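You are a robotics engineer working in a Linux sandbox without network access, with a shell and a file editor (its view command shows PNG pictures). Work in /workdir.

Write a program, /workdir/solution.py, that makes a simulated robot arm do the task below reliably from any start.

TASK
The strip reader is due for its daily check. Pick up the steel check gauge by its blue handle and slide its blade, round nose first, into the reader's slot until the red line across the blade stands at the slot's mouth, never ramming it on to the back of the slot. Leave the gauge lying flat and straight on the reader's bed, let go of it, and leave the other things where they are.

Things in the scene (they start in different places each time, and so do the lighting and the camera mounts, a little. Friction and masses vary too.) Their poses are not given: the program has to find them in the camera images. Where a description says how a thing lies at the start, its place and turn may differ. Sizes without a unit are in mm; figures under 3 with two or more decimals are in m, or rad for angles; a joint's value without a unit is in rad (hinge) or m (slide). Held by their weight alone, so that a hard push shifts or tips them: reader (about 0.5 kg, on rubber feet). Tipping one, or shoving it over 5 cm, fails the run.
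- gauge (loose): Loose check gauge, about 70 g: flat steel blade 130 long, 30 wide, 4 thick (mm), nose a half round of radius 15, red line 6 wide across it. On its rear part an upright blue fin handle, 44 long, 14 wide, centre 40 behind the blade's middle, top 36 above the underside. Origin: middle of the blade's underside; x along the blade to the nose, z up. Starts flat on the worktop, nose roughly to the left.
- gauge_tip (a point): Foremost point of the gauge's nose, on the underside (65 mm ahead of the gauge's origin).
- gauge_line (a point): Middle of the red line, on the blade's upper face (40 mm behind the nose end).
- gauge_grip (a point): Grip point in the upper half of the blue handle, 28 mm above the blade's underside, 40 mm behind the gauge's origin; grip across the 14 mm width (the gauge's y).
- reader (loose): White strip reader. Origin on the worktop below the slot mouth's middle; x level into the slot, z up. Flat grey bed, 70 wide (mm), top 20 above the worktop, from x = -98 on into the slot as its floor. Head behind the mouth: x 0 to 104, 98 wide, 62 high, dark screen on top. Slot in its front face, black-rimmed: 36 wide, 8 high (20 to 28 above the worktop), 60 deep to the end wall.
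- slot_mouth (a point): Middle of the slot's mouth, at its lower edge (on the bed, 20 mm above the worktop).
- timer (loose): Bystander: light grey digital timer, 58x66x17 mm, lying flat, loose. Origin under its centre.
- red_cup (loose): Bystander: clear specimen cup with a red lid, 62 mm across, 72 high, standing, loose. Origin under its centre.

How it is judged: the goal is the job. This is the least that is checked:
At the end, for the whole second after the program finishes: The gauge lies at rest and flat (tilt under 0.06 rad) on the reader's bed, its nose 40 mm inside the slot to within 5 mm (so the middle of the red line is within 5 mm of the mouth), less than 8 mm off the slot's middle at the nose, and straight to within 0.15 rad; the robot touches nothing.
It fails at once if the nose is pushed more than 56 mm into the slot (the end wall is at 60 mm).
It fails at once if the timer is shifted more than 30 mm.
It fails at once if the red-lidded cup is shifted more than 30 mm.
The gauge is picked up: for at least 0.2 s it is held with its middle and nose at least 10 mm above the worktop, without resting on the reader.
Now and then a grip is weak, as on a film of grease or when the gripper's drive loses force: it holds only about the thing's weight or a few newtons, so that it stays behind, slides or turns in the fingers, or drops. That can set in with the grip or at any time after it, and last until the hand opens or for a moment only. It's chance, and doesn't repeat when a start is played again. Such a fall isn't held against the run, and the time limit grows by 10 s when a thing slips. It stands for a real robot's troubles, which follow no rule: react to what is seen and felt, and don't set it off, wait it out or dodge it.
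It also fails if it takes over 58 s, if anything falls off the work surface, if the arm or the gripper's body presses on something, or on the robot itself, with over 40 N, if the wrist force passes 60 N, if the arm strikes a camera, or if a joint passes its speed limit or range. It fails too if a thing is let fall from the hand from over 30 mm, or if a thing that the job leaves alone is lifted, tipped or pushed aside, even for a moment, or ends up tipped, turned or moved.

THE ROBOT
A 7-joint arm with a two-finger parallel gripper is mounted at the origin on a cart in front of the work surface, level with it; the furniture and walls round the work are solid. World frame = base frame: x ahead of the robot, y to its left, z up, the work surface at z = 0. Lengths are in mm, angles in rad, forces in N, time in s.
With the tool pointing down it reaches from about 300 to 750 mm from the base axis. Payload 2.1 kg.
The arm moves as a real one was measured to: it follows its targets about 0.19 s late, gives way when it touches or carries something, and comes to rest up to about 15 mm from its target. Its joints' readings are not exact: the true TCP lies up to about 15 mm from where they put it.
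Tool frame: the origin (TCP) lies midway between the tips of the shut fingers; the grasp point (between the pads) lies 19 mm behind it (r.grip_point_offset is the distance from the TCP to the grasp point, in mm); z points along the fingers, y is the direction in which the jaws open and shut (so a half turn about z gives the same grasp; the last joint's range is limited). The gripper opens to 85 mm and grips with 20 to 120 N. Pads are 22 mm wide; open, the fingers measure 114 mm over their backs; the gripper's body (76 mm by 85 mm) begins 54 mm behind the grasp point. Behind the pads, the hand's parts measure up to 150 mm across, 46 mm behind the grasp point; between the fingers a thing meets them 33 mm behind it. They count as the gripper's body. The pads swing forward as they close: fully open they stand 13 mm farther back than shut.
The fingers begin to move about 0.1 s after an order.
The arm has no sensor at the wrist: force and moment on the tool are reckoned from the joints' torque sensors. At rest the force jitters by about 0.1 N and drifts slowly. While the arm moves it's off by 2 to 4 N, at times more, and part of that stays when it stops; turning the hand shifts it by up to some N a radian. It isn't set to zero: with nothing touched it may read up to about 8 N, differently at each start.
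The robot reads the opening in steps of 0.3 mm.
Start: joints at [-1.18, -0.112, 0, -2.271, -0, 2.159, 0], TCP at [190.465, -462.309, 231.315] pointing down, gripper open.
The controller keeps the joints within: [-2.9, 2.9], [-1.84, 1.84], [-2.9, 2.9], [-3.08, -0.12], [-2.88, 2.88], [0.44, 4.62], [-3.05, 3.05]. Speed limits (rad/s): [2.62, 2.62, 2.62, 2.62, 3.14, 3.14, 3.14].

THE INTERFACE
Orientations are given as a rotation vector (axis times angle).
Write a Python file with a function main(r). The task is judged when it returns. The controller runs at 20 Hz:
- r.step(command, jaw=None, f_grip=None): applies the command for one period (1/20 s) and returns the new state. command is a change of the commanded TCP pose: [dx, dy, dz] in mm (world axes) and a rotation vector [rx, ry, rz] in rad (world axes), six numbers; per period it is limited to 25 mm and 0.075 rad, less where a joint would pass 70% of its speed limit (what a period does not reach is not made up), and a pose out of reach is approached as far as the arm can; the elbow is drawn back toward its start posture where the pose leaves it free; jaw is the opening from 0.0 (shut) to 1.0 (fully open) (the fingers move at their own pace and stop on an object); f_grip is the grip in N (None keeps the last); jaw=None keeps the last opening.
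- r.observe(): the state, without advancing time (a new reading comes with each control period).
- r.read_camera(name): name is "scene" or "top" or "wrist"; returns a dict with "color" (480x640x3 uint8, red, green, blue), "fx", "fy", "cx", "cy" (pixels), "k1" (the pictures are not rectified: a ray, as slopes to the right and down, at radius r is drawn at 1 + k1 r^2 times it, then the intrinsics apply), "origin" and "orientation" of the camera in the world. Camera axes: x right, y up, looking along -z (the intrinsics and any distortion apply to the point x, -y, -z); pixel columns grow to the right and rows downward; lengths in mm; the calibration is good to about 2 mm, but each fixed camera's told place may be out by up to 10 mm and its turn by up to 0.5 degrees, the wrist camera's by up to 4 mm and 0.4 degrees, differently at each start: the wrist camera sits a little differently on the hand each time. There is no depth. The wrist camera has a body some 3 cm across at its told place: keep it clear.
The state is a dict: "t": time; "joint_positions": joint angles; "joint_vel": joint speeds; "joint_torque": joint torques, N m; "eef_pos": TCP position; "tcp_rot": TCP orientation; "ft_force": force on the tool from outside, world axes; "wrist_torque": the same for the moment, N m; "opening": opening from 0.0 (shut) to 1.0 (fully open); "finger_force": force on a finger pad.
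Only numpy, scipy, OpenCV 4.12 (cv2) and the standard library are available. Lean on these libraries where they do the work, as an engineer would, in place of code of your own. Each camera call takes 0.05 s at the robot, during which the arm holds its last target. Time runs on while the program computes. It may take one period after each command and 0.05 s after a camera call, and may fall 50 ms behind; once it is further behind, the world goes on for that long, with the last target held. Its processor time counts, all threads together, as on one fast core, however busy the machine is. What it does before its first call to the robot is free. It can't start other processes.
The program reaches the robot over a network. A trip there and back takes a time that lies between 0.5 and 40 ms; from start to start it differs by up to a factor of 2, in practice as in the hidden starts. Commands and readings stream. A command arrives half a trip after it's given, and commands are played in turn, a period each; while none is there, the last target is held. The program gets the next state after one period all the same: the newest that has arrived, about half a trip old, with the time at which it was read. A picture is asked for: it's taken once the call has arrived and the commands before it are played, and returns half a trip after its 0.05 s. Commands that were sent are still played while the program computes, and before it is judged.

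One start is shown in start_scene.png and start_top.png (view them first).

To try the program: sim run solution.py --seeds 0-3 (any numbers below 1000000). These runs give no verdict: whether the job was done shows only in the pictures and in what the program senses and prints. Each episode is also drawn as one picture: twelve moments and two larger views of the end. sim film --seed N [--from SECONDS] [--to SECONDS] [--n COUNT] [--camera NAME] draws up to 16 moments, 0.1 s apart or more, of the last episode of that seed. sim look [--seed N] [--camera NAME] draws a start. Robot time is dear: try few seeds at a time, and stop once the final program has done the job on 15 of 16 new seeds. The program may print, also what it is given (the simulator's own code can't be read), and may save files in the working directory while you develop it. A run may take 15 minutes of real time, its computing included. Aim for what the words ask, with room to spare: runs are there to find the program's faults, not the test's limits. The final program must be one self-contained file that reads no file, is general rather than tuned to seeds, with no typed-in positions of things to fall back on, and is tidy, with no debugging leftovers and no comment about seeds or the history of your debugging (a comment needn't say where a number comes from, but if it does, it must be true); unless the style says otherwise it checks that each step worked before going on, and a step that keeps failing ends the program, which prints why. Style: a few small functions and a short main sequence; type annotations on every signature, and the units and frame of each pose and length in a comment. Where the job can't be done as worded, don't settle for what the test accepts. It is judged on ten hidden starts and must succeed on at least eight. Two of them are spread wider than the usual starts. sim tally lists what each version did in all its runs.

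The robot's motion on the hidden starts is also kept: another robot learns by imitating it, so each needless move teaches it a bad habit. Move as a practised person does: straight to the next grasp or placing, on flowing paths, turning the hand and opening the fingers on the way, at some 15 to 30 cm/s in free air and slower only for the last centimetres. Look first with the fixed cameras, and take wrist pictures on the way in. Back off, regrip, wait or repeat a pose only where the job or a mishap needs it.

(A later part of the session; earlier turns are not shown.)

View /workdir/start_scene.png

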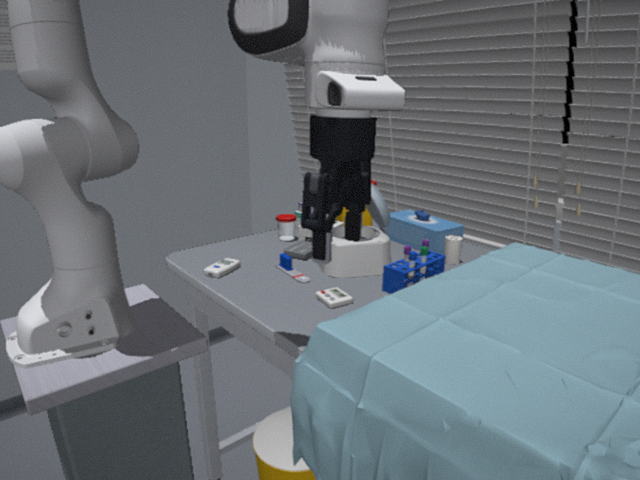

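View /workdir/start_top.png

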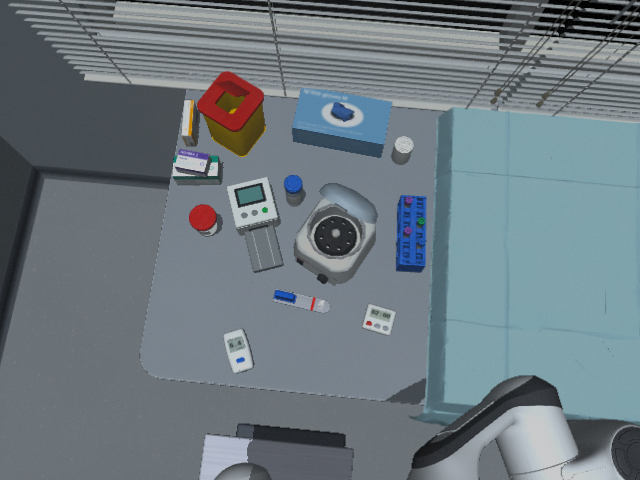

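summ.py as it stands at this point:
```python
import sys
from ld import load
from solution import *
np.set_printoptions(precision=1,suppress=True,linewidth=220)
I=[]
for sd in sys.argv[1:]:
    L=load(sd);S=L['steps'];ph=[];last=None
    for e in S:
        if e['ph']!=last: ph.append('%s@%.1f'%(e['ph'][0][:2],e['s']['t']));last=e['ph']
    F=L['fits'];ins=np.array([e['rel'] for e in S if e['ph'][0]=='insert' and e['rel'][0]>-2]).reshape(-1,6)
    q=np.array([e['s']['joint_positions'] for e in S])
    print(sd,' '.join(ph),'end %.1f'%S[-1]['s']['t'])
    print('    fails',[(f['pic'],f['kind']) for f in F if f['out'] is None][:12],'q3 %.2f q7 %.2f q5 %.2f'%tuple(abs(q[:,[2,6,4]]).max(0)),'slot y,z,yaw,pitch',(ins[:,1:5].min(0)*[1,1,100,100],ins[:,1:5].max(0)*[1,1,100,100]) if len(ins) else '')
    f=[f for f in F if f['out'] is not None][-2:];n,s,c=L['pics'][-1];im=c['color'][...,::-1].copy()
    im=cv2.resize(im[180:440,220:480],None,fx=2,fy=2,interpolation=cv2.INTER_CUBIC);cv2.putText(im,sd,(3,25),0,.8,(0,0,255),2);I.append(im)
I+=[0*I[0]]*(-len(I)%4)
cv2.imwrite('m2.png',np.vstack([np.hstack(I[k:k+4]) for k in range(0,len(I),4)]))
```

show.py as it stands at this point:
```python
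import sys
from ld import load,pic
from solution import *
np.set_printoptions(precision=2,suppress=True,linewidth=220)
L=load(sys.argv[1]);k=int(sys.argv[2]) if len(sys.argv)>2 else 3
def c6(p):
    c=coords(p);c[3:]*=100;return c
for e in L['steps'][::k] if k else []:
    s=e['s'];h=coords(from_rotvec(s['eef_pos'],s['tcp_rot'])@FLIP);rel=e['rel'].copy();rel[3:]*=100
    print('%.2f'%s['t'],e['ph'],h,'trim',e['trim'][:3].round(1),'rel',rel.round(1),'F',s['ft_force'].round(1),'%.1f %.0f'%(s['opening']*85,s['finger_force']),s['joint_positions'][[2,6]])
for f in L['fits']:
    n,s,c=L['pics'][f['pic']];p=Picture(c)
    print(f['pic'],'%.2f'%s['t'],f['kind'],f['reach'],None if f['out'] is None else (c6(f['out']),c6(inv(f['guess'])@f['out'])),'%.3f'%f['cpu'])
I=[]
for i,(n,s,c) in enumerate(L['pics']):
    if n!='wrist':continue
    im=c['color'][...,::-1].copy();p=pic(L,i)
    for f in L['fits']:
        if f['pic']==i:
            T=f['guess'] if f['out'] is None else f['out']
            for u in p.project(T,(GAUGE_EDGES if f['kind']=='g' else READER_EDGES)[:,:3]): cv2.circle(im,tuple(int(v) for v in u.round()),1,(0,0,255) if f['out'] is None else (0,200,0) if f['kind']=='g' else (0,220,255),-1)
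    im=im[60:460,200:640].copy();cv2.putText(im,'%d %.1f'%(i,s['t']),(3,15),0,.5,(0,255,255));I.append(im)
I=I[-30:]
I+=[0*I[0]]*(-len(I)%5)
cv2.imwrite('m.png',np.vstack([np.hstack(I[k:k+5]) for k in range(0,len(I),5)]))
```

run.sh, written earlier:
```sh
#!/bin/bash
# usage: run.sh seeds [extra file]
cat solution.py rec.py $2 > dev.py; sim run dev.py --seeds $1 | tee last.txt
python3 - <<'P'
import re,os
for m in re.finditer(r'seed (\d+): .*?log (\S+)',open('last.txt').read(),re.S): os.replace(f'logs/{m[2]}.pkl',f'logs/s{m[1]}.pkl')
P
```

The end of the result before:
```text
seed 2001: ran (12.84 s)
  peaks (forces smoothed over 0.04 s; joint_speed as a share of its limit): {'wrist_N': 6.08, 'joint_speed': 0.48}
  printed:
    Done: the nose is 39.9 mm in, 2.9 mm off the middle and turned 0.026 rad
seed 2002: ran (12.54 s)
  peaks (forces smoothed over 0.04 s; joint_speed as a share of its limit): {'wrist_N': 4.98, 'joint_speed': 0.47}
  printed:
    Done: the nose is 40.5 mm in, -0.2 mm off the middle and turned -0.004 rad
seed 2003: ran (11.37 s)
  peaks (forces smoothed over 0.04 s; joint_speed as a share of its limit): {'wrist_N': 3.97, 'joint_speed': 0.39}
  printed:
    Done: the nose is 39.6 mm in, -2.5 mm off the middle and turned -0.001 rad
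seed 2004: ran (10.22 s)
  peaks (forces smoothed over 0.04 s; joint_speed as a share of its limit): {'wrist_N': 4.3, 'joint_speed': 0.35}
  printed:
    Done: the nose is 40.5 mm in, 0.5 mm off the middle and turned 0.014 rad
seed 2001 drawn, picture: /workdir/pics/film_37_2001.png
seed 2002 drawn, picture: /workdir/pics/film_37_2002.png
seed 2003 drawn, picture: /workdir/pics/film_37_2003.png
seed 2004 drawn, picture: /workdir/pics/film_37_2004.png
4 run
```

```bash
cd /workdir && cat > ends.py <<'P'
import sys,glob,cv2,numpy as np,os
I=[]
for sd in sys.argv[1:]:
    im=cv2.imread(max(glob.glob(f'pics/film_*_{sd}.png'),key=os.path.getmtime))[675:]
    a=np.hstack([cv2.resize(im[140:400,190:450],(450,450),interpolation=cv2.INTER_CUBIC),im[:,700:1150]]);cv2.putText(a,sd,(3,25),0,.8,(0,0,255),2);I.append(a)
I+=[0*I[0]]*(len(I)%2)
cv2.imwrite('m.png',np.vstack([np.hstack(I[k:k+2]) for k in range(0,len(I),2)]))
P
sim run solution.py --seeds 2005-2008; python3 ends.py 2001 2002 2003 2004 2005 2006 2007 2008
```

View /workdir/m.png

```text
seed 2005: ran (10.63 s)
  peaks (forces smoothed over 0.04 s; joint_speed as a share of its limit): {'wrist_N': 4.22, 'joint_speed': 0.34}
  printed:
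    Done: the nose is 39.8 mm in, 0.5 mm off the middle and turned 0.003 rad
seed 2006: ran (9.68 s)
  peaks (forces smoothed over 0.04 s; joint_speed as a share of its limit): {'wrist_N': 4.49, 'joint_speed': 0.26}
  printed:
    Done: the nose is 39.0 mm in, -1.0 mm off the middle and turned -0.001 rad
seed 2007: ran (10.36 s)
  peaks (forces smoothed over 0.04 s; joint_speed as a share of its limit): {'wrist_N': 4.89, 'joint_speed': 0.41}
  printed:
    Done: the nose is 39.4 mm in, 0.4 mm off the middle and turned -0.001 rad
seed 2008: ran (10.36 s)
  peaks (forces smoothed over 0.04 s; joint_speed as a share of its limit): {'wrist_N': 6.83, 'joint_speed': 0.34}
  printed:
    Done: the nose is 39.6 mm in, -0.0 mm off the middle and turned 0.001 rad
seed 2005 drawn, picture: /workdir/pics/film_41_2005.png
seed 2006 drawn, picture: /workdir/pics/film_41_2006.png
seed 2007 drawn, picture: /workdir/pics/film_41_2007.png
seed 2008 drawn, picture: /workdir/pics/film_41_2008.png
4 run
```

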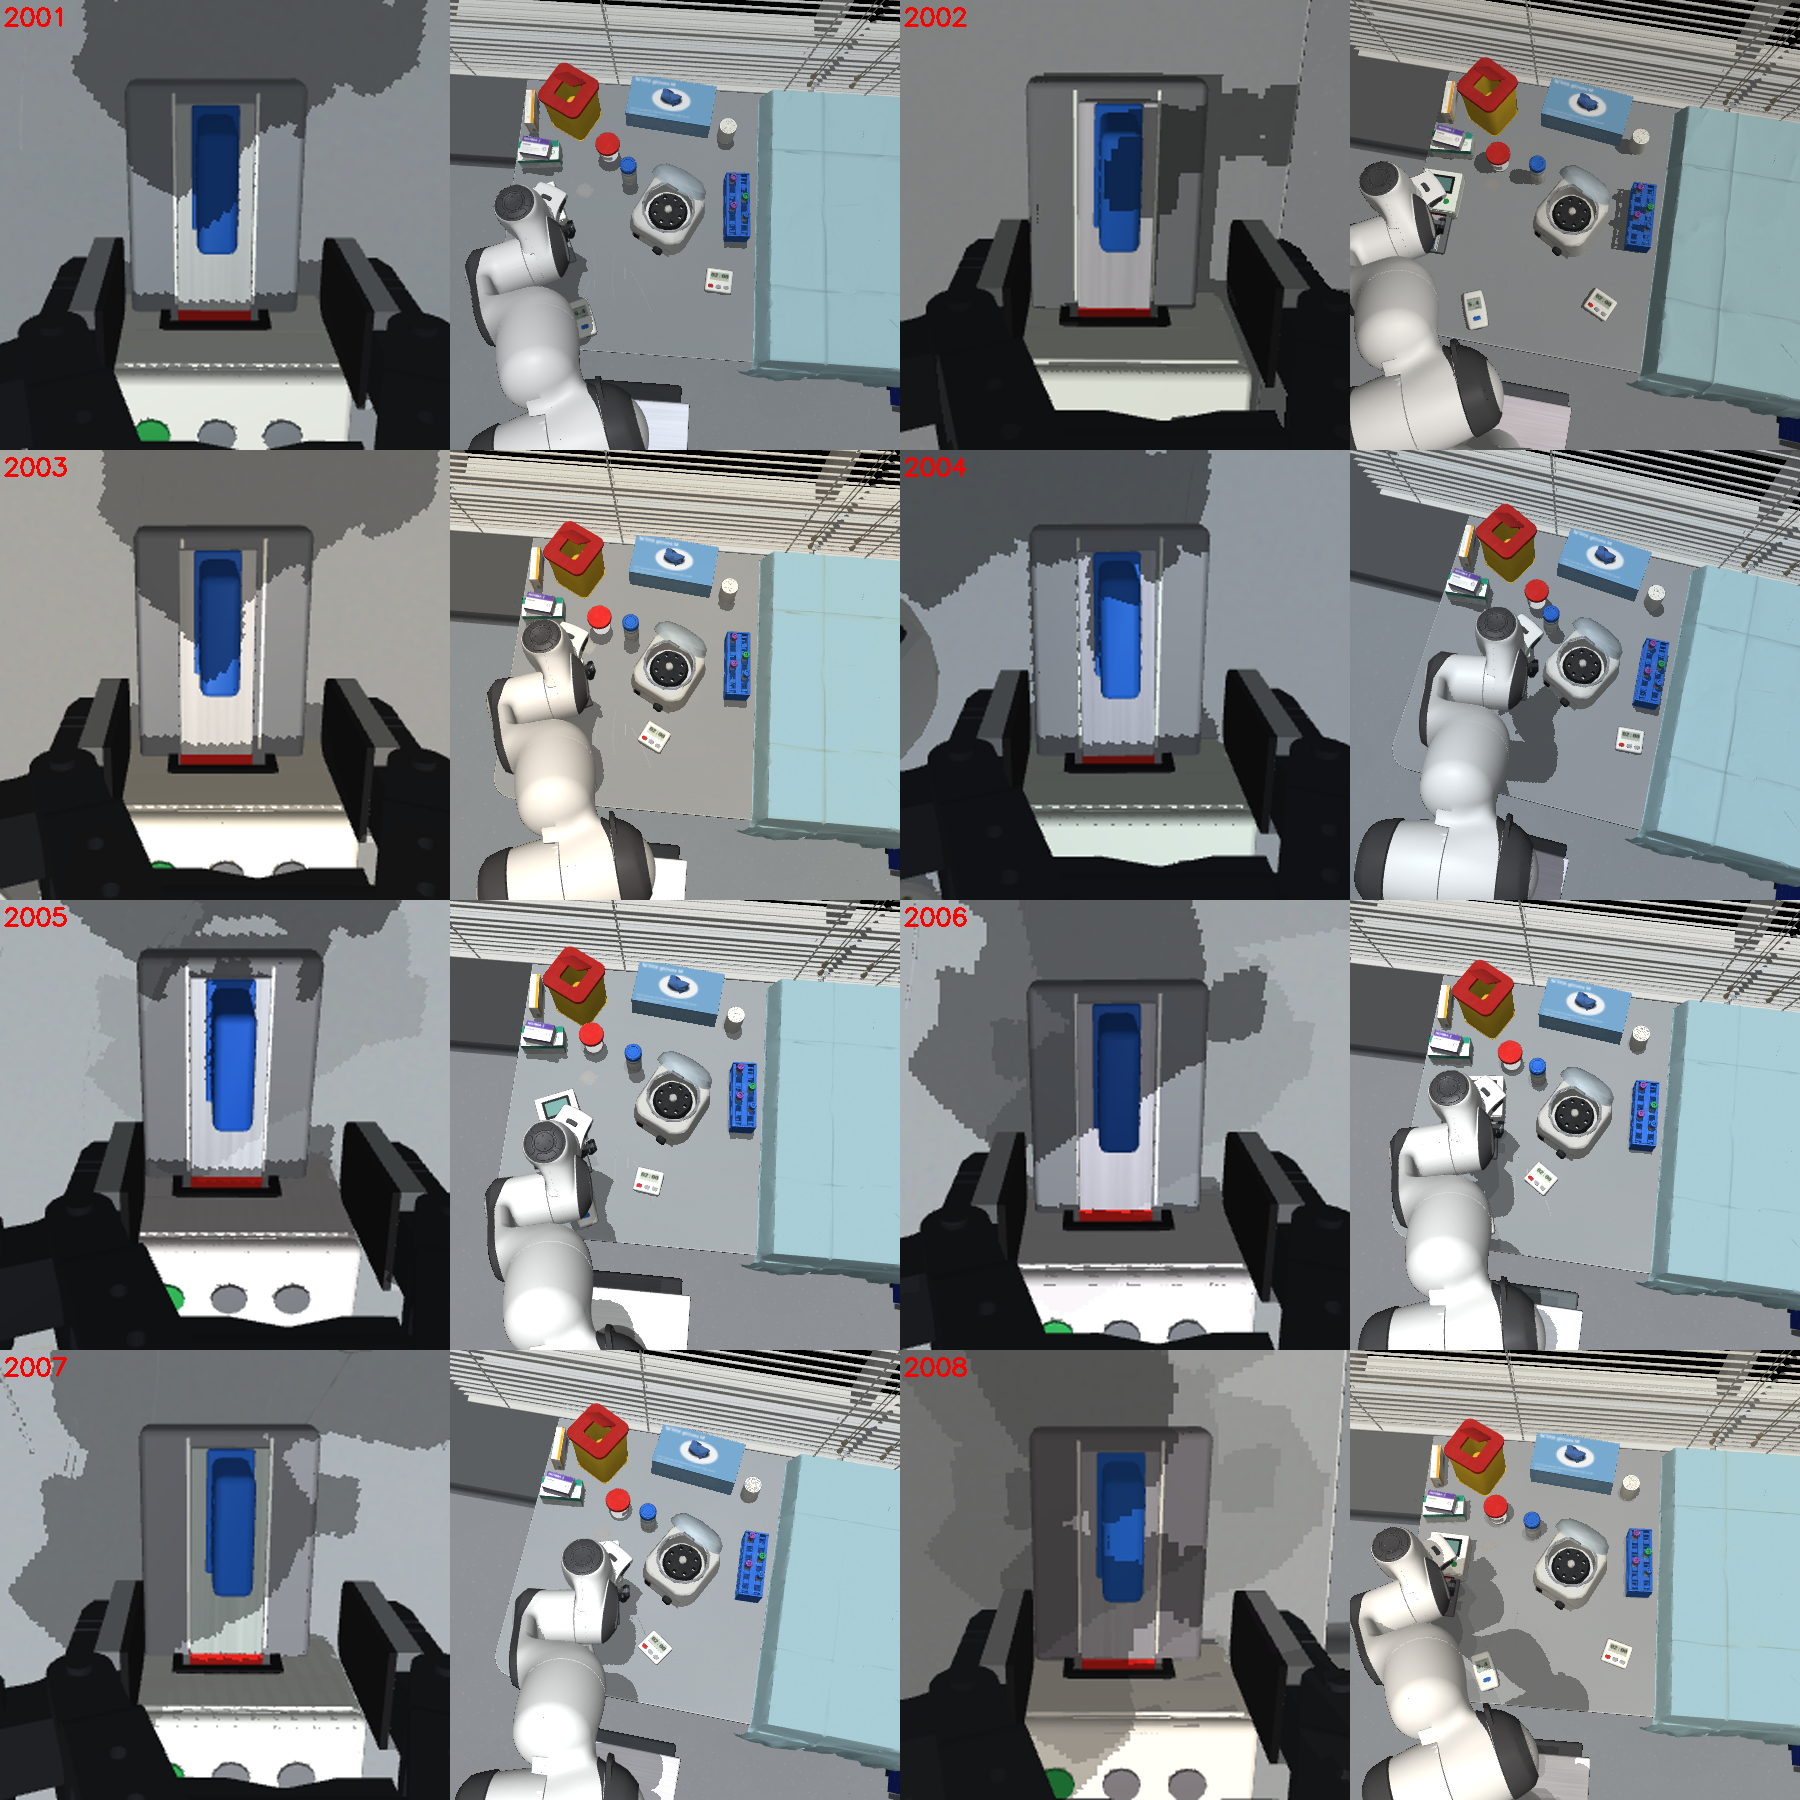

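```bash
cd /workdir && sim run solution.py --seeds 2009-2012 | grep -v drawn
```

```text
seed 2009: ran (10.84 s)
  peaks (forces smoothed over 0.04 s; joint_speed as a share of its limit): {'wrist_N': 5.54, 'joint_speed': 0.51}
  printed:
    Done: the nose is 39.9 mm in, -0.1 mm off the middle and turned -0.007 rad
seed 2010: ran (9.95 s)
  peaks (forces smoothed over 0.04 s; joint_speed as a share of its limit): {'wrist_N': 5.33, 'joint_speed': 0.24}
  printed:
    Done: the nose is 38.5 mm in, 1.4 mm off the middle and turned 0.003 rad
seed 2011: ran (22.16 s)
  peaks (forces smoothed over 0.04 s; joint_speed as a share of its limit): {'wrist_N': 4.2, 'joint_speed': 0.6}
  printed:
    Attempt 1: a move ran out of time
    Attempt 2: a move ran out of time
    Done: the nose is 39.2 mm in, 1.0 mm off the middle and turned -0.002 rad
seed 2012: ran (11.29 s)
  peaks (forces smoothed over 0.04 s; joint_speed as a share of its limit): {'wrist_N': 4.73, 'joint_speed': 0.57}
  printed:
    Done: the nose is 40.0 mm in, 1.7 mm off the middle and turned 0.010 rad
4 run
```

```bash
cd /workdir && ./run.sh 2011 | head -8; python3 summ.py 2011; python3 show.py 2011 4 | cut -c1-200 | awk '($2 ~ /^\(/ && $1<14) || ($2 !~ /^\(/ && $2<14)'
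```

```bash
cd /workdir && cp $(ls -tr pics/film_*_2011.png | head -1) m3.png
```

View /workdir/m3.png

```text
seed 2011: ran (22.47 s, 0.36 s of it while the program computed)
  peaks (forces smoothed over 0.04 s; joint_speed as a share of its limit): {'wrist_N': 4.2, 'joint_speed': 0.6}
  printed:
    Attempt 1: a move ran out of time
    Attempt 2: a move ran out of time
    Done: the nose is 39.4 mm in, 0.4 mm off the middle and turned -0.009 rad
    log 2216_-688
seed 2011 drawn, picture: /workdir/pics/film_46_2011.png
2011 pi@0.2 pi@2.2 pi@3.3 ca@3.7 ca@4.0 ca@5.3 ca@6.3 ca@6.8 in@7.6 re@10.7 re@10.9 pi@11.7 pi@11.8 re@15.8 re@15.9 pi@16.7 pi@16.7 pi@18.1 in@18.4 in@18.6 re@19.8 re@20.0 end 20.7
    fails [(12, 'g'), (12, 'g'), (12, 'g'), (12, 'g'), (12, 'g'), (12, 'g'), (12, 'g'), (12, 'g'), (20, 'r'), (21, 'r')] q3 0.77 q7 1.99 q5 0.41 slot y,z,yaw,pitch (array([-1.5, -0.8, -0.6, -1.6]), array([ 2.5,  0.4,  3.8, -0. ]))
0.17 ('pick', 590) [ 190.83 -462.72  232.2    -1.18   -0.     -0.  ] trim [0. 0. 0.] rel [ -63.5 -358.8  -20.   150.     0.     0. ] F [-2.9  0.2  0.3] 85.0 0 [0. 0.]
0.37 ('pick', 590) [ 198.75 -457.22  230.09   -1.14    0.     -0.  ] trim [-0.   0.2 -0.3] rel [ -63.5 -358.8  -20.   150.     0.     0. ] F [-4.3  0.   1. ] 67.0 0 [ 0.01 -0.03]
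0.57 ('pick', 590) [ 224.54 -436.22  221.71   -0.95    0.02   -0.  ] trim [-2.4 -0.3 -0.6] rel [ -63.5 -358.8  -20.   150.     0.     0. ] F [-2.7 -0.3  0.8] 37.2 0 [ 0.04 -0.14]
0.77 ('pick', 590) [ 245.91 -414.95  218.97   -0.72    0.02   -0.01] trim [-6.1 -0.5  0.2] rel [ -63.5 -358.8  -20.   150.     0.     0. ] F [-4.6  1.8  1.4] 34.1 0 [ 0.06 -0.31]
0.97 ('pick', 590) [ 265.83 -391.77  221.25   -0.46    0.01   -0.01] trim [-7.9  0.   0.8] rel [ -63.5 -358.8  -20.   150.     0.     0. ] F [-6.1  0.8  0.6] 34.1 0 [ 0.07 -0.5 ]
1.17 ('pick', 590) [ 286.63 -368.57  222.03   -0.21    0.01   -0.02] trim [-8.6 -0.1  0.6] rel [ -63.5 -358.8  -20.   150.     0.     0. ] F [-5.3  0.7  0.9] 34.1 0 [ 0.08 -0.69]
1.37 ('pick', 590) [ 307.53 -347.38  220.86    0.04    0.01   -0.02] trim [-8.5 -0.5  0.3] rel [ -63.5 -358.8  -20.   150.     0.     0. ] F [-6.8  2.1  1.1] 34.1 0 [ 0.08 -0.88]
1.57 ('pick', 590) [ 328.91 -324.71  211.8     0.29    0.01   -0.03] trim [-7.6 -0.4 -0.1] rel [ -63.5 -358.8  -20.   150.     0.     0. ] F [-6.3  1.7  2.4] 34.1 0 [ 0.09 -1.06]
1.77 ('pick', 590) [ 350.49 -301.18  194.02    0.55    0.01   -0.03] trim [-5.8 -0.8 -1.1] rel [ -63.5 -358.8  -20.   150.     0.     0. ] F [-6.6  3.1  2.5] 34.1 0 [ 0.1  -1.25]
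1.97 ('pick', 590) [ 374.47 -279.71  170.8     0.79    0.01   -0.02] trim [-3.9 -1.5 -2.3] rel [ -63.5 -358.8  -20.   150.     0.     0. ] F [-7.2  1.3  2.7] 34.1 0 [ 0.11 -1.43]
2.17 ('pick', 590) [ 397.53 -257.04  146.14    1.04    0.01   -0.02] trim [-2.3 -2.  -2.7] rel [ -63.5 -358.8  -20.   150.     0.     0. ] F [-8.   0.   0.5] 34.1 0 [ 0.12 -1.61]
2.42 ('pick', 592) [ 424.6  -229.21  122.86    1.33    0.     -0.01] trim [-0.5 -3.4 -2. ] rel [ -64.1 -358.8  -19.7  150.9   -0.5   -0.1] F [-7.9 -0.   1.6] 34.1 0 [ 0.15 -1.82]
2.68 ('pick', 592) [ 439.35 -214.56   87.73    1.5    -0.01   -0.02] trim [ 1.  -4.3 -1.9] rel [ -64.  -358.8  -19.7  150.7   -0.5   -0.1] F [-8.1 -1.4  1.3] 34.1 0 [ 0.15 -1.97]
2.94 ('pick', 592) [ 444.24 -212.12   50.41    1.56   -0.01   -0.02] trim [ 2.7 -4.7 -1.3] rel [ -63.8 -358.8  -19.7  150.4   -0.4   -0.1] F [-8.6 -0.5  1.8] 34.1 0 [ 0.15 -1.99]
3.20 ('pick', 592) [ 444.31 -213.51   23.15    1.57   -0.01   -0.01] trim [ 3.4 -5.2 -1.3] rel [ -63.8 -358.8  -19.8  150.4   -0.3   -0.1] F [-6.4 -1.   1.6] 34.1 0 [ 0.13 -1.99]
3.40 ('pick', 594) [ 446.78 -214.93   19.61    1.58   -0.     -0.02] trim [ 3.9 -5.2 -1.2] rel [ -63.8 -358.8  -19.8  150.4   -0.3   -0.1] F [-6.5 -0.7  2.4] 29.2 0 [ 0.11 -1.99]
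3.66 ('carry', 626) [ 448.14 -214.89   19.99    1.58    0.     -0.02] trim [ 3.4 -4.8 -1.5] rel [ -63.5 -358.4  -19.6  151.    -0.3   -0. ] F [-6.3 -0.6  1.8] 12.8 60 [ 0.1  -1.99]
3.86 ('carry', 626) [ 449.26 -215.49   21.58    1.58    0.     -0.02] trim [ 2.4 -4.4 -1.4] rel [ -63.1 -358.6  -19.7  151.1   -0.    -0. ] F [-6.7 -0.4 -0.5] 12.8 60 [ 0.1  -1.99]
4.12 ('carry', 627) [ 450.75 -219.33   53.7     1.57    0.01   -0.01] trim [ 0.1 -2.6  1.6] rel [ -59.4 -363.3    2.3  151.1    1.    -0.5] F [-5.7  0.1 -4.1] 12.8 60 [ 0.1  -1.99]
4.38 ('carry', 627) [ 450.47 -202.64  110.      1.48   -0.05   -0.01] trim [-2.  -0.1  3.3] rel [ -52.1 -353.6   66.3  143.4   -3.9    0.9] F [-6.6 -2.9  0. ] 12.8 60 [ 0.1  -1.98]
4.63 ('carry', 627) [ 445.17 -135.84  114.29    1.25   -0.16    0.01] trim [-5.4  0.6  2.8] rel [ -27.2 -300.6   90.8  121.3  -14.     2. ] F [-7.1 -0.5  0.2] 12.8 60 [ 0.14 -1.8 ]
4.90 ('carry', 627) [444.   -58.49 116.53   0.97  -0.19   0.02] trim [-7.2 -1.5  4.7] rel [ -10.3 -254.8   93.5  102.7  -16.9    4.5] F [-6.5  1.5 -1.5] 12.8 60 [ 0.22 -1.46]
5.10 ('carry', 627) [435.29  -8.41 117.78   0.8   -0.19   0.02] trim [-9.1 -6.   4.9] rel [   9.1 -197.9   97.1   78.2  -17.2    3.4] F [-7.  -0.3 -0.4] 12.8 60 [ 0.3 -1.2]
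5.43 ('carry', 629) [428.98  70.33 119.86   0.49  -0.19   0.01] trim [-8.6 -8.6  4.9] rel [  23.8 -155.8   98.1   53.2  -15.6    1.9] F [-6.   0.9  1. ] 12.8 60 [ 0.49 -0.67]
5.77 ('carry', 629) [421.97 127.36 119.08   0.28  -0.19   0.01] trim [-6.8 -6.4  4.2] rel [  32.6 -115.6   98.9   28.4  -15.8    1.7] F [-6.8  1.6 -0.7] 12.8 60 [ 0.67 -0.23]
6.10 ('carry', 629) [426.76 152.12 124.03   0.16  -0.2   -0.01] trim [-3.1  4.   3.3] rel [ 38.1 -96.2 101.8  12.2 -16.3  -0.7] F [-5.6  1.   0.1] 12.8 60 [0.76 0.06]
6.37 ('carry', 631) [431.26 161.09 120.89   0.12  -0.2   -0.01] trim [-0.6 16.6  1.2] rel [ 45.7 -91.3  97.9   4.9 -16.1  -0.4] F [-5.7  0.6 -1.8] 12.8 60 [0.77 0.17]
6.63 ('carry', 631) [429.51 184.55 120.39   0.11  -0.17   0.01] trim [ 1.  20.   0.5] rel [ 49.  -74.6  94.9   3.6 -14.1   0.7] F [-4.4  0.4 -0.2] 12.8 60 [0.77 0.25]
6.83 ('carry', 632) [401.43 213.13 117.31   0.11  -0.08   0.01] trim [ 1.8 20.   1. ] rel [ 28.  -46.3  84.3   4.4  -6.4   0.9] F [-5.4  1.5  0.9] 12.8 60 [0.77 0.3 ]
7.10 ('carry', 632) [374.44 243.53 114.4    0.12  -0.05   0.02] trim [ 0.8 20.   2.4] rel [-0.7 -7.6 78.3  4.9 -2.2  1.5] F [-6.2  3.1  1. ] 12.8 60 [0.76 0.37]
7.36 ('carry', 632) [362.66 241.15  87.96   0.11  -0.03  -0.01] trim [-1.5 20.   1.3] rel [-16.   -8.3  54.5   3.8   0.6  -0.6] F [-5.6  1.9  1.5] 12.8 60 [0.72 0.47]
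7.62 ('insert', 657) [358.91 241.2   51.     0.1   -0.01   0.01] trim [-2.2 20.  -1.4] rel [-18.7  -8.5  16.2   3.4   1.3   0.4] F [-5.8  1.1 -1.2] 12.8 60 [0.65 0.57]
7.88 ('insert', 657) [364.18 242.18  41.18   0.1   -0.02   0.  ] trim [-0.5 20.  -1.2] rel [-20.8  -9.1   0.2   3.5   2.4   0.5] F [-6.3  1.7 -0.1] 12.8 60 [0.57 0.62]
8.07 ('insert', 657) [369.9  243.97  40.72   0.1   -0.02   0.01] trim [-0.5 20.  -1.2] rel [-10.9  -6.7   0.1   3.2   1.4   0.4] F [-6.8  2.2 -0.2] 12.8 60 [0.53 0.62]
8.33 ('insert', 657) [373.26 243.89  40.06   0.1   -0.02   0.  ] trim [ 0.  20.  -1.5] rel [-7.  -7.4 -0.7  3.1  1.1  0.2] F [-7.2  2.7  0.4] 12.8 60 [0.49 0.62]
8.59 ('insert', 657) [374.35 244.08  39.56   0.1   -0.03   0.  ] trim [ 0.1 20.  -2.1] rel [-5.7 -7.1 -0.8  3.3  0.7 -0.1] F [-7.4  2.6  1.2] 12.8 60 [0.45 0.62]
8.85 ('insert', 657) [375.22 244.14  39.25   0.1   -0.03  -0.  ] trim [-0.3 20.  -2.4] rel [-4.8 -6.9 -0.8  3.4  0.4 -0.3] F [-7.5  2.1  1.8] 12.8 60 [0.42 0.62]
9.11 ('insert', 657) [375.62 244.96  39.17   0.1   -0.03   0.  ] trim [-1.  20.  -2.5] rel [-4.4 -6.9 -0.9  3.2  0.3 -0.3] F [-7.6  1.3  3.1] 12.8 60 [0.4  0.62]
9.31 ('insert', 657) [375.93 245.38  39.17   0.1   -0.03   0.  ] trim [-1.8 20.  -2.4] rel [-4.  -6.6 -1.   2.7  0.4 -0.1] F [-7.9  1.   4.3] 12.8 60 [0.38 0.61]
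9.57 ('insert', 657) [376.12 245.83  39.28   0.1   -0.03   0.  ] trim [-2.8 20.  -2.2] rel [-3.6 -6.2 -1.1  2.6  0.6  0.2] F [-7.4  1.4  3.3] 12.8 60 [0.35 0.6 ]
9.82 ('insert', 657) [376.09 246.01  39.45   0.1   -0.03   0.  ] trim [-3.8 20.  -1.7] rel [-3.6 -6.  -1.   2.5  0.6  0.3] F [-6.5  1.8  2.5] 12.8 60 [0.33 0.59]
10.08 ('insert', 657) [375.9  246.34  39.53   0.1   -0.03   0.01] trim [-4.8 20.  -1.3] rel [-3.7 -5.8 -0.9  2.5  0.6  0.3] F [-6.4  1.3  2.6] 12.8 60 [0.31 0.59]
10.35 ('insert', 657) [375.67 246.73  39.59   0.1   -0.03   0.  ] trim [-5.7 20.  -1.1] rel [-4.  -5.4 -0.9  2.5  0.7  0.3] F [-6.1  1.1  2.9] 12.8 60 [0.28 0.58]
10.55 ('insert', 657) [375.49 247.03  39.63   0.1   -0.03   0.  ] trim [-6.5 20.  -0.9] rel [-4.1 -5.  -0.8  2.5  0.7  0.3] F [-6.1  1.   2.8] 12.8 60 [0.27 0.58]
10.82 ('release', 668) [375.44 246.17  39.52   0.11  -0.03   0.01] trim [ 0.  0. -0.] rel [-4.2 -4.9 -0.8  2.5  0.7  0.3] F [-6.7  3.1  0.6] 17.4 0 [0.25 0.55]
11.02 ('release', 670) [378.28 229.97  36.73   0.15  -0.01   0.01] trim [-0.5  4.   0.7] rel [-4.2 -4.9 -0.8  2.5  0.7  0.3] F [-6.3  1.2  0.6] 47.2 0 [0.23 0.45]
11.22 ('release', 670) [381.18 233.89  46.58   0.14  -0.03   0.02] trim [-2.6 12.5  2.5] rel [-4.2 -4.9 -0.8  2.5  0.7  0.3] F [-6.   1.9 -0. ] 49.9 0 [0.22 0.45]
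11.42 ('release', 670) [377.03 240.62  76.58   0.13  -0.03   0.01] trim [-5.  17.3  4.4] rel [-4.2 -4.9 -0.8  2.5  0.7  0.3] F [-5.7  2.7 -0. ] 49.9 0 [0.22 0.45]
11.62 ('release', 670) [376.61 244.09 106.59   0.12  -0.04   0.01] trim [-6.3 19.1  4.7] rel [-4.2 -4.9 -0.8  2.5  0.7  0.3] F [-6.2  2.5  1.2] 49.9 0 [0.22 0.46]
11.88 ('pick', 592) [373.77 243.12 114.16   0.12  -0.04   0.01] trim [-6.8 20.   3.8] rel [-3.5 -2.8  0.9  6.5 -0.9  0.5] F [-6.   2.7 -0. ] 38.1 0 [0.2  0.46]
12.15 ('pick', 592) [375.45 244.45 123.38   0.14  -0.04   0.  ] trim [-6.5 20.   3.6] rel [-3.3 -2.6  0.7  6.6 -0.7  0.4] F [-5.8  2.4  1.6] 34.1 0 [0.19 0.44]
12.42 ('pick', 592) [372.94 243.54 109.64   0.14  -0.02   0.  ] trim [-5.6 20.   2.4] rel [-3.3 -2.7  0.4  6.6 -0.7  0.4] F [-5.2  2.1  2.9] 34.1 0 [0.17 0.43]
12.68 ('pick', 592) [371.66 243.53  64.72   0.15  -0.01   0.01] trim [-3.6 20.   0.4] rel [-3.4 -2.7 -0.1  6.5 -0.9  0.4] F [-6.   2.4 -0.1] 34.1 0 [0.16 0.43]
12.95 ('pick', 592) [372.03 241.96  41.74   0.15  -0.01   0.01] trim [-1.1 20.  -0.2] rel [-3.6 -2.9  0.3  6.5 -1.4  0.4] F [-5.2  0.3  1.1] 34.1 0 [0.14 0.45]
13.22 ('pick', 592) [373.63 243.    40.84   0.15  -0.02   0.01] trim [ 0.7 20.  -0.8] rel [-4.  -2.9  1.2  6.5 -1.1  0.4] F [-5.2  0.4  1.6] 34.1 0 [0.12 0.46]
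13.48 ('pick', 592) [375.07 242.62  41.13   0.15  -0.03   0.01] trim [ 1.6 20.  -1.3] rel [-4.2 -2.5  1.4  6.8 -1.3  0.4] F [-5.9  0.4  1.5] 34.1 0 [0.11 0.46]
13.75 ('pick', 592) [375.31 243.07  41.24   0.15  -0.03   0.01] trim [ 2.1 20.  -1.8] rel [-4.2 -2.7  1.2  6.6 -1.1  0.4] F [-5.7  0.5  1.2] 34.1 0 [0.11 0.46]
2 2.27 g 50 (array([ 435.3 , -166.58,   -2.44,  157.95,   -0.52,   -0.07]), array([ 1.14,  6.04, -2.44,  0.95, -0.52, -0.07])) 0.024
3 2.53 g 12 (array([ 435.47, -168.01,   -2.51,  157.72,   -0.52,   -0.06]), array([-1.44, -0.16, -0.07, -0.22,  0.01,  0.01])) 0.012
4 2.79 g 12 (array([ 435.4 , -168.73,   -2.5 ,  157.41,   -0.45,   -0.05]), array([-0.71,  0.08,  0.01, -0.32,  0.07,  0.01])) 0.012
5 3.05 g 12 (array([ 435.25, -168.78,   -2.28,  157.39,   -0.29,   -0.05]), array([-0.05,  0.14,  0.23, -0.01,  0.16,  0.  ])) 0.012
6 3.61 g 20 (array([ 436.03, -168.41,   -2.03,  158.  ,   -0.23,   -0.04]), array([0.37, 0.9 , 0.25, 0.07, 0.06, 0.01])) 0.012
7 3.92 g 16 (array([ 437.39, -169.69,    0.05,  158.16,    1.22,   -0.3 ]), array([-0.53, -0.08,  0.65,  0.02,  1.06, -0.  ])) 0.008
8 4.22 g 16 (array([ 438.85, -172.72,   45.8 ,  156.17,    0.83,    1.19]), array([-0.45, -0.08,  0.58,  0.02,  0.96, -0.  ])) 0.008
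9 4.53 g 16 (array([ 448.67, -133.64,   98.96,  137.79,   -8.51,    0.35]), array([-0.54, -0.12,  0.2 ,  0.01,  1.81,  0.  ])) 0.012
10 4.85 g 16 (array([452.29, -51.77, 101.02, 108.82, -15.9 ,   4.41]), array([-0.56, -0.1 ,  0.57,  0.03,  1.05, -0.  ])) 0.012
11 5.17 g 16 (array([454.05,  24.73, 104.31,  78.89, -15.9 ,   3.31]), array([-0.57, -0.09,  0.59,  0.03,  1.05, -0.01])) 0.008
12 5.38 g 16 (array([455.24,  70.  , 105.57,  59.49, -15.17,   1.85]), array([-0.81, -0.1 ,  0.7 ,  0.03,  1.31, -0.  ])) 0.012
12 5.38 g 16 (array([455.68,  70.45, 108.61,  59.26, -24.43,   1.9 ]), array([-2.3 ,  0.09,  0.24, -0.02,  0.66, -0.  ])) 0.012
12 5.38 g 16 (array([455.24,  69.99, 105.82,  59.48, -15.62,   1.85]), array([-0.97, -0.1 ,  0.71,  0.03,  1.48, -0.  ])) 0.012
12 5.38 g 16 (array([455.04,  69.87, 102.51,  59.6 ,  -9.  ,   1.84]), array([ 0.87, -0.14,  0.65,  0.03,  0.1 , -0.  ])) 0.012
12 5.38 g 16 (array([454.46,  69.51,  99.9 ,  59.73,  -2.9 ,   1.83]), array([ 2.53, -0.17,  1.41,  0.05, -1.8 , -0.  ])) 0.012
12 5.38 g 16 (array([451.45,  67.62,  96.38,  59.96,  10.68,   1.85]), array([ 1.54, -0.11,  1.15,  0.03,  3.78,  0.  ])) 0.012
12 5.38 g 16 (array([454.7 ,  69.96,  91.78,  59.88,   6.75,   1.84]), array([ 8.52, -0.07,  0.61,  0.02, -8.15, -0.  ])) 0.012
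12 5.38 g 16 None 0.008
12 5.38 g 16 None 0.004
12 5.38 g 16 None 0.004
12 5.38 g 16 None 0.004
12 5.38 g 16 None 0.004
12 5.38 g 16 None 0.012
12 5.38 g 16 None 0.012
12 5.38 g 16 None 0.016
13 5.55 g 16 (array([455.29,  99.61, 106.65,  45.58, -15.6 ,   2.14]), array([-0.03, -0.02, -0.18, -0.01,  0.31, -0.  ])) 0.016
14 5.72 g 16 (array([453.81, 124.34, 106.12,  34.99, -15.3 ,   1.61]), array([-0.08, -0.05, -0.23, -0.01,  0.46, -0.  ])) 0.012
15 5.88 g 16 (array([452.33, 143.07, 105.39,  25.53, -15.44,   0.32]), array([ 0.03, -0.04, -0.29, -0.01,  0.13, -0.  ])) 0.012
16 6.05 g 16 (array([455.63, 153.33, 109.42,  19.02, -16.95,  -0.74]), array([ 0.05, -0.05,  0.22,  0.02, -0.6 , -0.  ])) 0.012
17 6.22 g 16 (array([460.27, 157.47, 110.03,  14.83, -16.54,  -1.2 ]), array([ 0.05, -0.07, -0.37, -0.  ,  0.18, -0.  ])) 0.012
17 6.22 r 40 (array([474.7 , 256.48,  -0.28,   7.09,  -0.22,  -0.68]), array([ 0.98, -2.19,  1.99,  0.09, -0.22, -0.68])) 0.020
18 6.53 g 16 (array([467.23, 168.17, 108.07,  11.47, -17.58,  -0.96]), array([ 0.13, -0.04,  0.44,  0.03, -1.21,  0.  ])) 0.012
18 6.53 r 6 (array([474.58, 256.6 ,  -0.2 ,   7.12,  -0.25,  -0.7 ]), array([-0.12,  0.13,  0.08,  0.02, -0.03, -0.02])) 0.012
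19 6.90 g 16 (array([432.2 , 215.38,  98.51,  11.65,  -4.62,   0.38]), array([ 0.05, -0.06, -0.48, -0.01,  0.29,  0.  ])) 0.008
20 7.21 g 16 (array([402.45, 243.46,  91.75,  11.43,  -1.52,   0.39]), array([-0.03, -0.1 ,  0.15,  0.03, -0.19, -0.  ])) 0.012
20 7.21 r 20 None 0.004
21 7.52 g 16 (array([395.31, 240.73,  52.13,  10.91,  -1.33,  -1.11]), array([ 0.16, -0.1 ,  0.18,  0.04, -0.84, -0.  ])) 0.008
21 7.52 r 22 None 0.004
22 7.83 g 16 (array([390.24, 239.25,  21.21,  10.68,   2.06,  -0.22]), array([ 0.09, -0.1 , -0.06,  0.06, -0.02, -0.  ])) 0.012
23 8.13 g 16 (array([400.58, 242.26,  20.07,  10.25,   1.12,  -0.34]), array([ 0.1 , -0.08, -0.07,  0.06, -0.02, -0.  ])) 0.012
24 8.44 g 16 (array([404.16, 242.36,  19.41,  10.33,   0.72,  -0.68]), array([ 0.15, -0.07, -0.1 ,  0.04, -0.03, -0.  ])) 0.020
25 8.75 g 16 (array([405.3 , 242.53,  19.09,  10.52,   0.27,  -0.93]), array([ 0.11, -0.08, -0.07,  0.04, -0.02, -0.  ])) 0.012
26 9.06 g 16 (array([406.16, 242.87,  18.91,  10.28,   0.03,  -1.04]), array([ 0.15, -0.07, -0.1 ,  0.04, -0.03, -0.  ])) 0.008
27 9.37 g 16 (array([406.65, 243.6 ,  18.83,   9.86,   0.18,  -0.73]), array([ 0.15, -0.08, -0.09,  0.04, -0.03,  0.  ])) 0.012
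28 9.68 g 16 (array([406.79, 243.99,  18.96,   9.71,   0.33,  -0.51]), array([ 0.15, -0.11, -0.05,  0.04, -0.01,  0.  ])) 0.012
29 9.98 g 16 (array([406.75, 244.16,  19.08,   9.67,   0.39,  -0.44]), array([ 0.14, -0.1 , -0.06,  0.04, -0.01,  0.  ])) 0.012
30 10.30 g 16 (array([406.44, 244.76,  19.14,   9.68,   0.41,  -0.44]), array([ 0.17, -0.07, -0.07,  0.04, -0.02, -0.  ])) 0.016
31 10.62 g 16 (array([406.24, 245.18,  19.19,   9.67,   0.41,  -0.44]), array([ 0.21, -0.06, -0.09,  0.04, -0.03, -0.  ])) 0.016
32 11.68 r 40 (array([474.52, 257.47,  -0.16,   6.91,  -0.25,  -0.7 ]), array([ 0.  ,  0.87,  0.05, -0.2 ,  0.  , -0.  ])) 0.020
32 11.68 g 50 (array([406.78, 245.88,  20.05,  13.39,  -1.13,  -0.2 ]), array([ 0.86,  0.46,  0.74,  3.75, -1.58,  0.23])) 0.020
33 11.95 g 50 (array([406.97, 246.03,  19.95,  13.47,  -0.94,  -0.31]), array([ 0.21,  0.12, -0.1 ,  0.09,  0.19, -0.11])) 0.020
34 12.22 g 12 (array([406.99, 245.95,  19.72,  13.49,  -0.89,  -0.36]), array([ 0.01, -0.08, -0.24,  0.02,  0.04, -0.04])) 0.020
35 12.48 g 12 (array([406.87, 246.01,  19.11,  13.42,  -1.06,  -0.31]), array([-0.11,  0.08, -0.61, -0.08, -0.17,  0.04])) 0.012
36 12.75 g 12 (array([406.62, 245.75,  19.08,  13.4 ,  -1.61,  -0.29]), array([-0.29, -0.22, -0.02, -0.02, -0.54,  0.03])) 0.012
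37 13.02 g 12 (array([406.21, 245.78,  20.22,  13.39,  -1.35,  -0.35]), array([-0.38,  0.07,  1.15, -0.01,  0.26, -0.06])) 0.008
38 13.28 g 12 (array([406.07, 245.93,  20.32,  13.73,  -1.46,  -0.32]), array([-0.11,  0.17,  0.1 ,  0.34, -0.11,  0.03])) 0.012
39 13.55 g 12 (array([406.03, 245.85,  20.2 ,  13.48,  -1.28,  -0.32]), array([-0.06, -0.08, -0.12, -0.25,  0.18,  0.  ])) 0.012
40 13.82 g 12 (array([406.01, 245.84,  20.17,  13.45,  -1.24,  -0.36]), array([-0.01, -0.01, -0.03, -0.02,  0.04, -0.04])) 0.008
```

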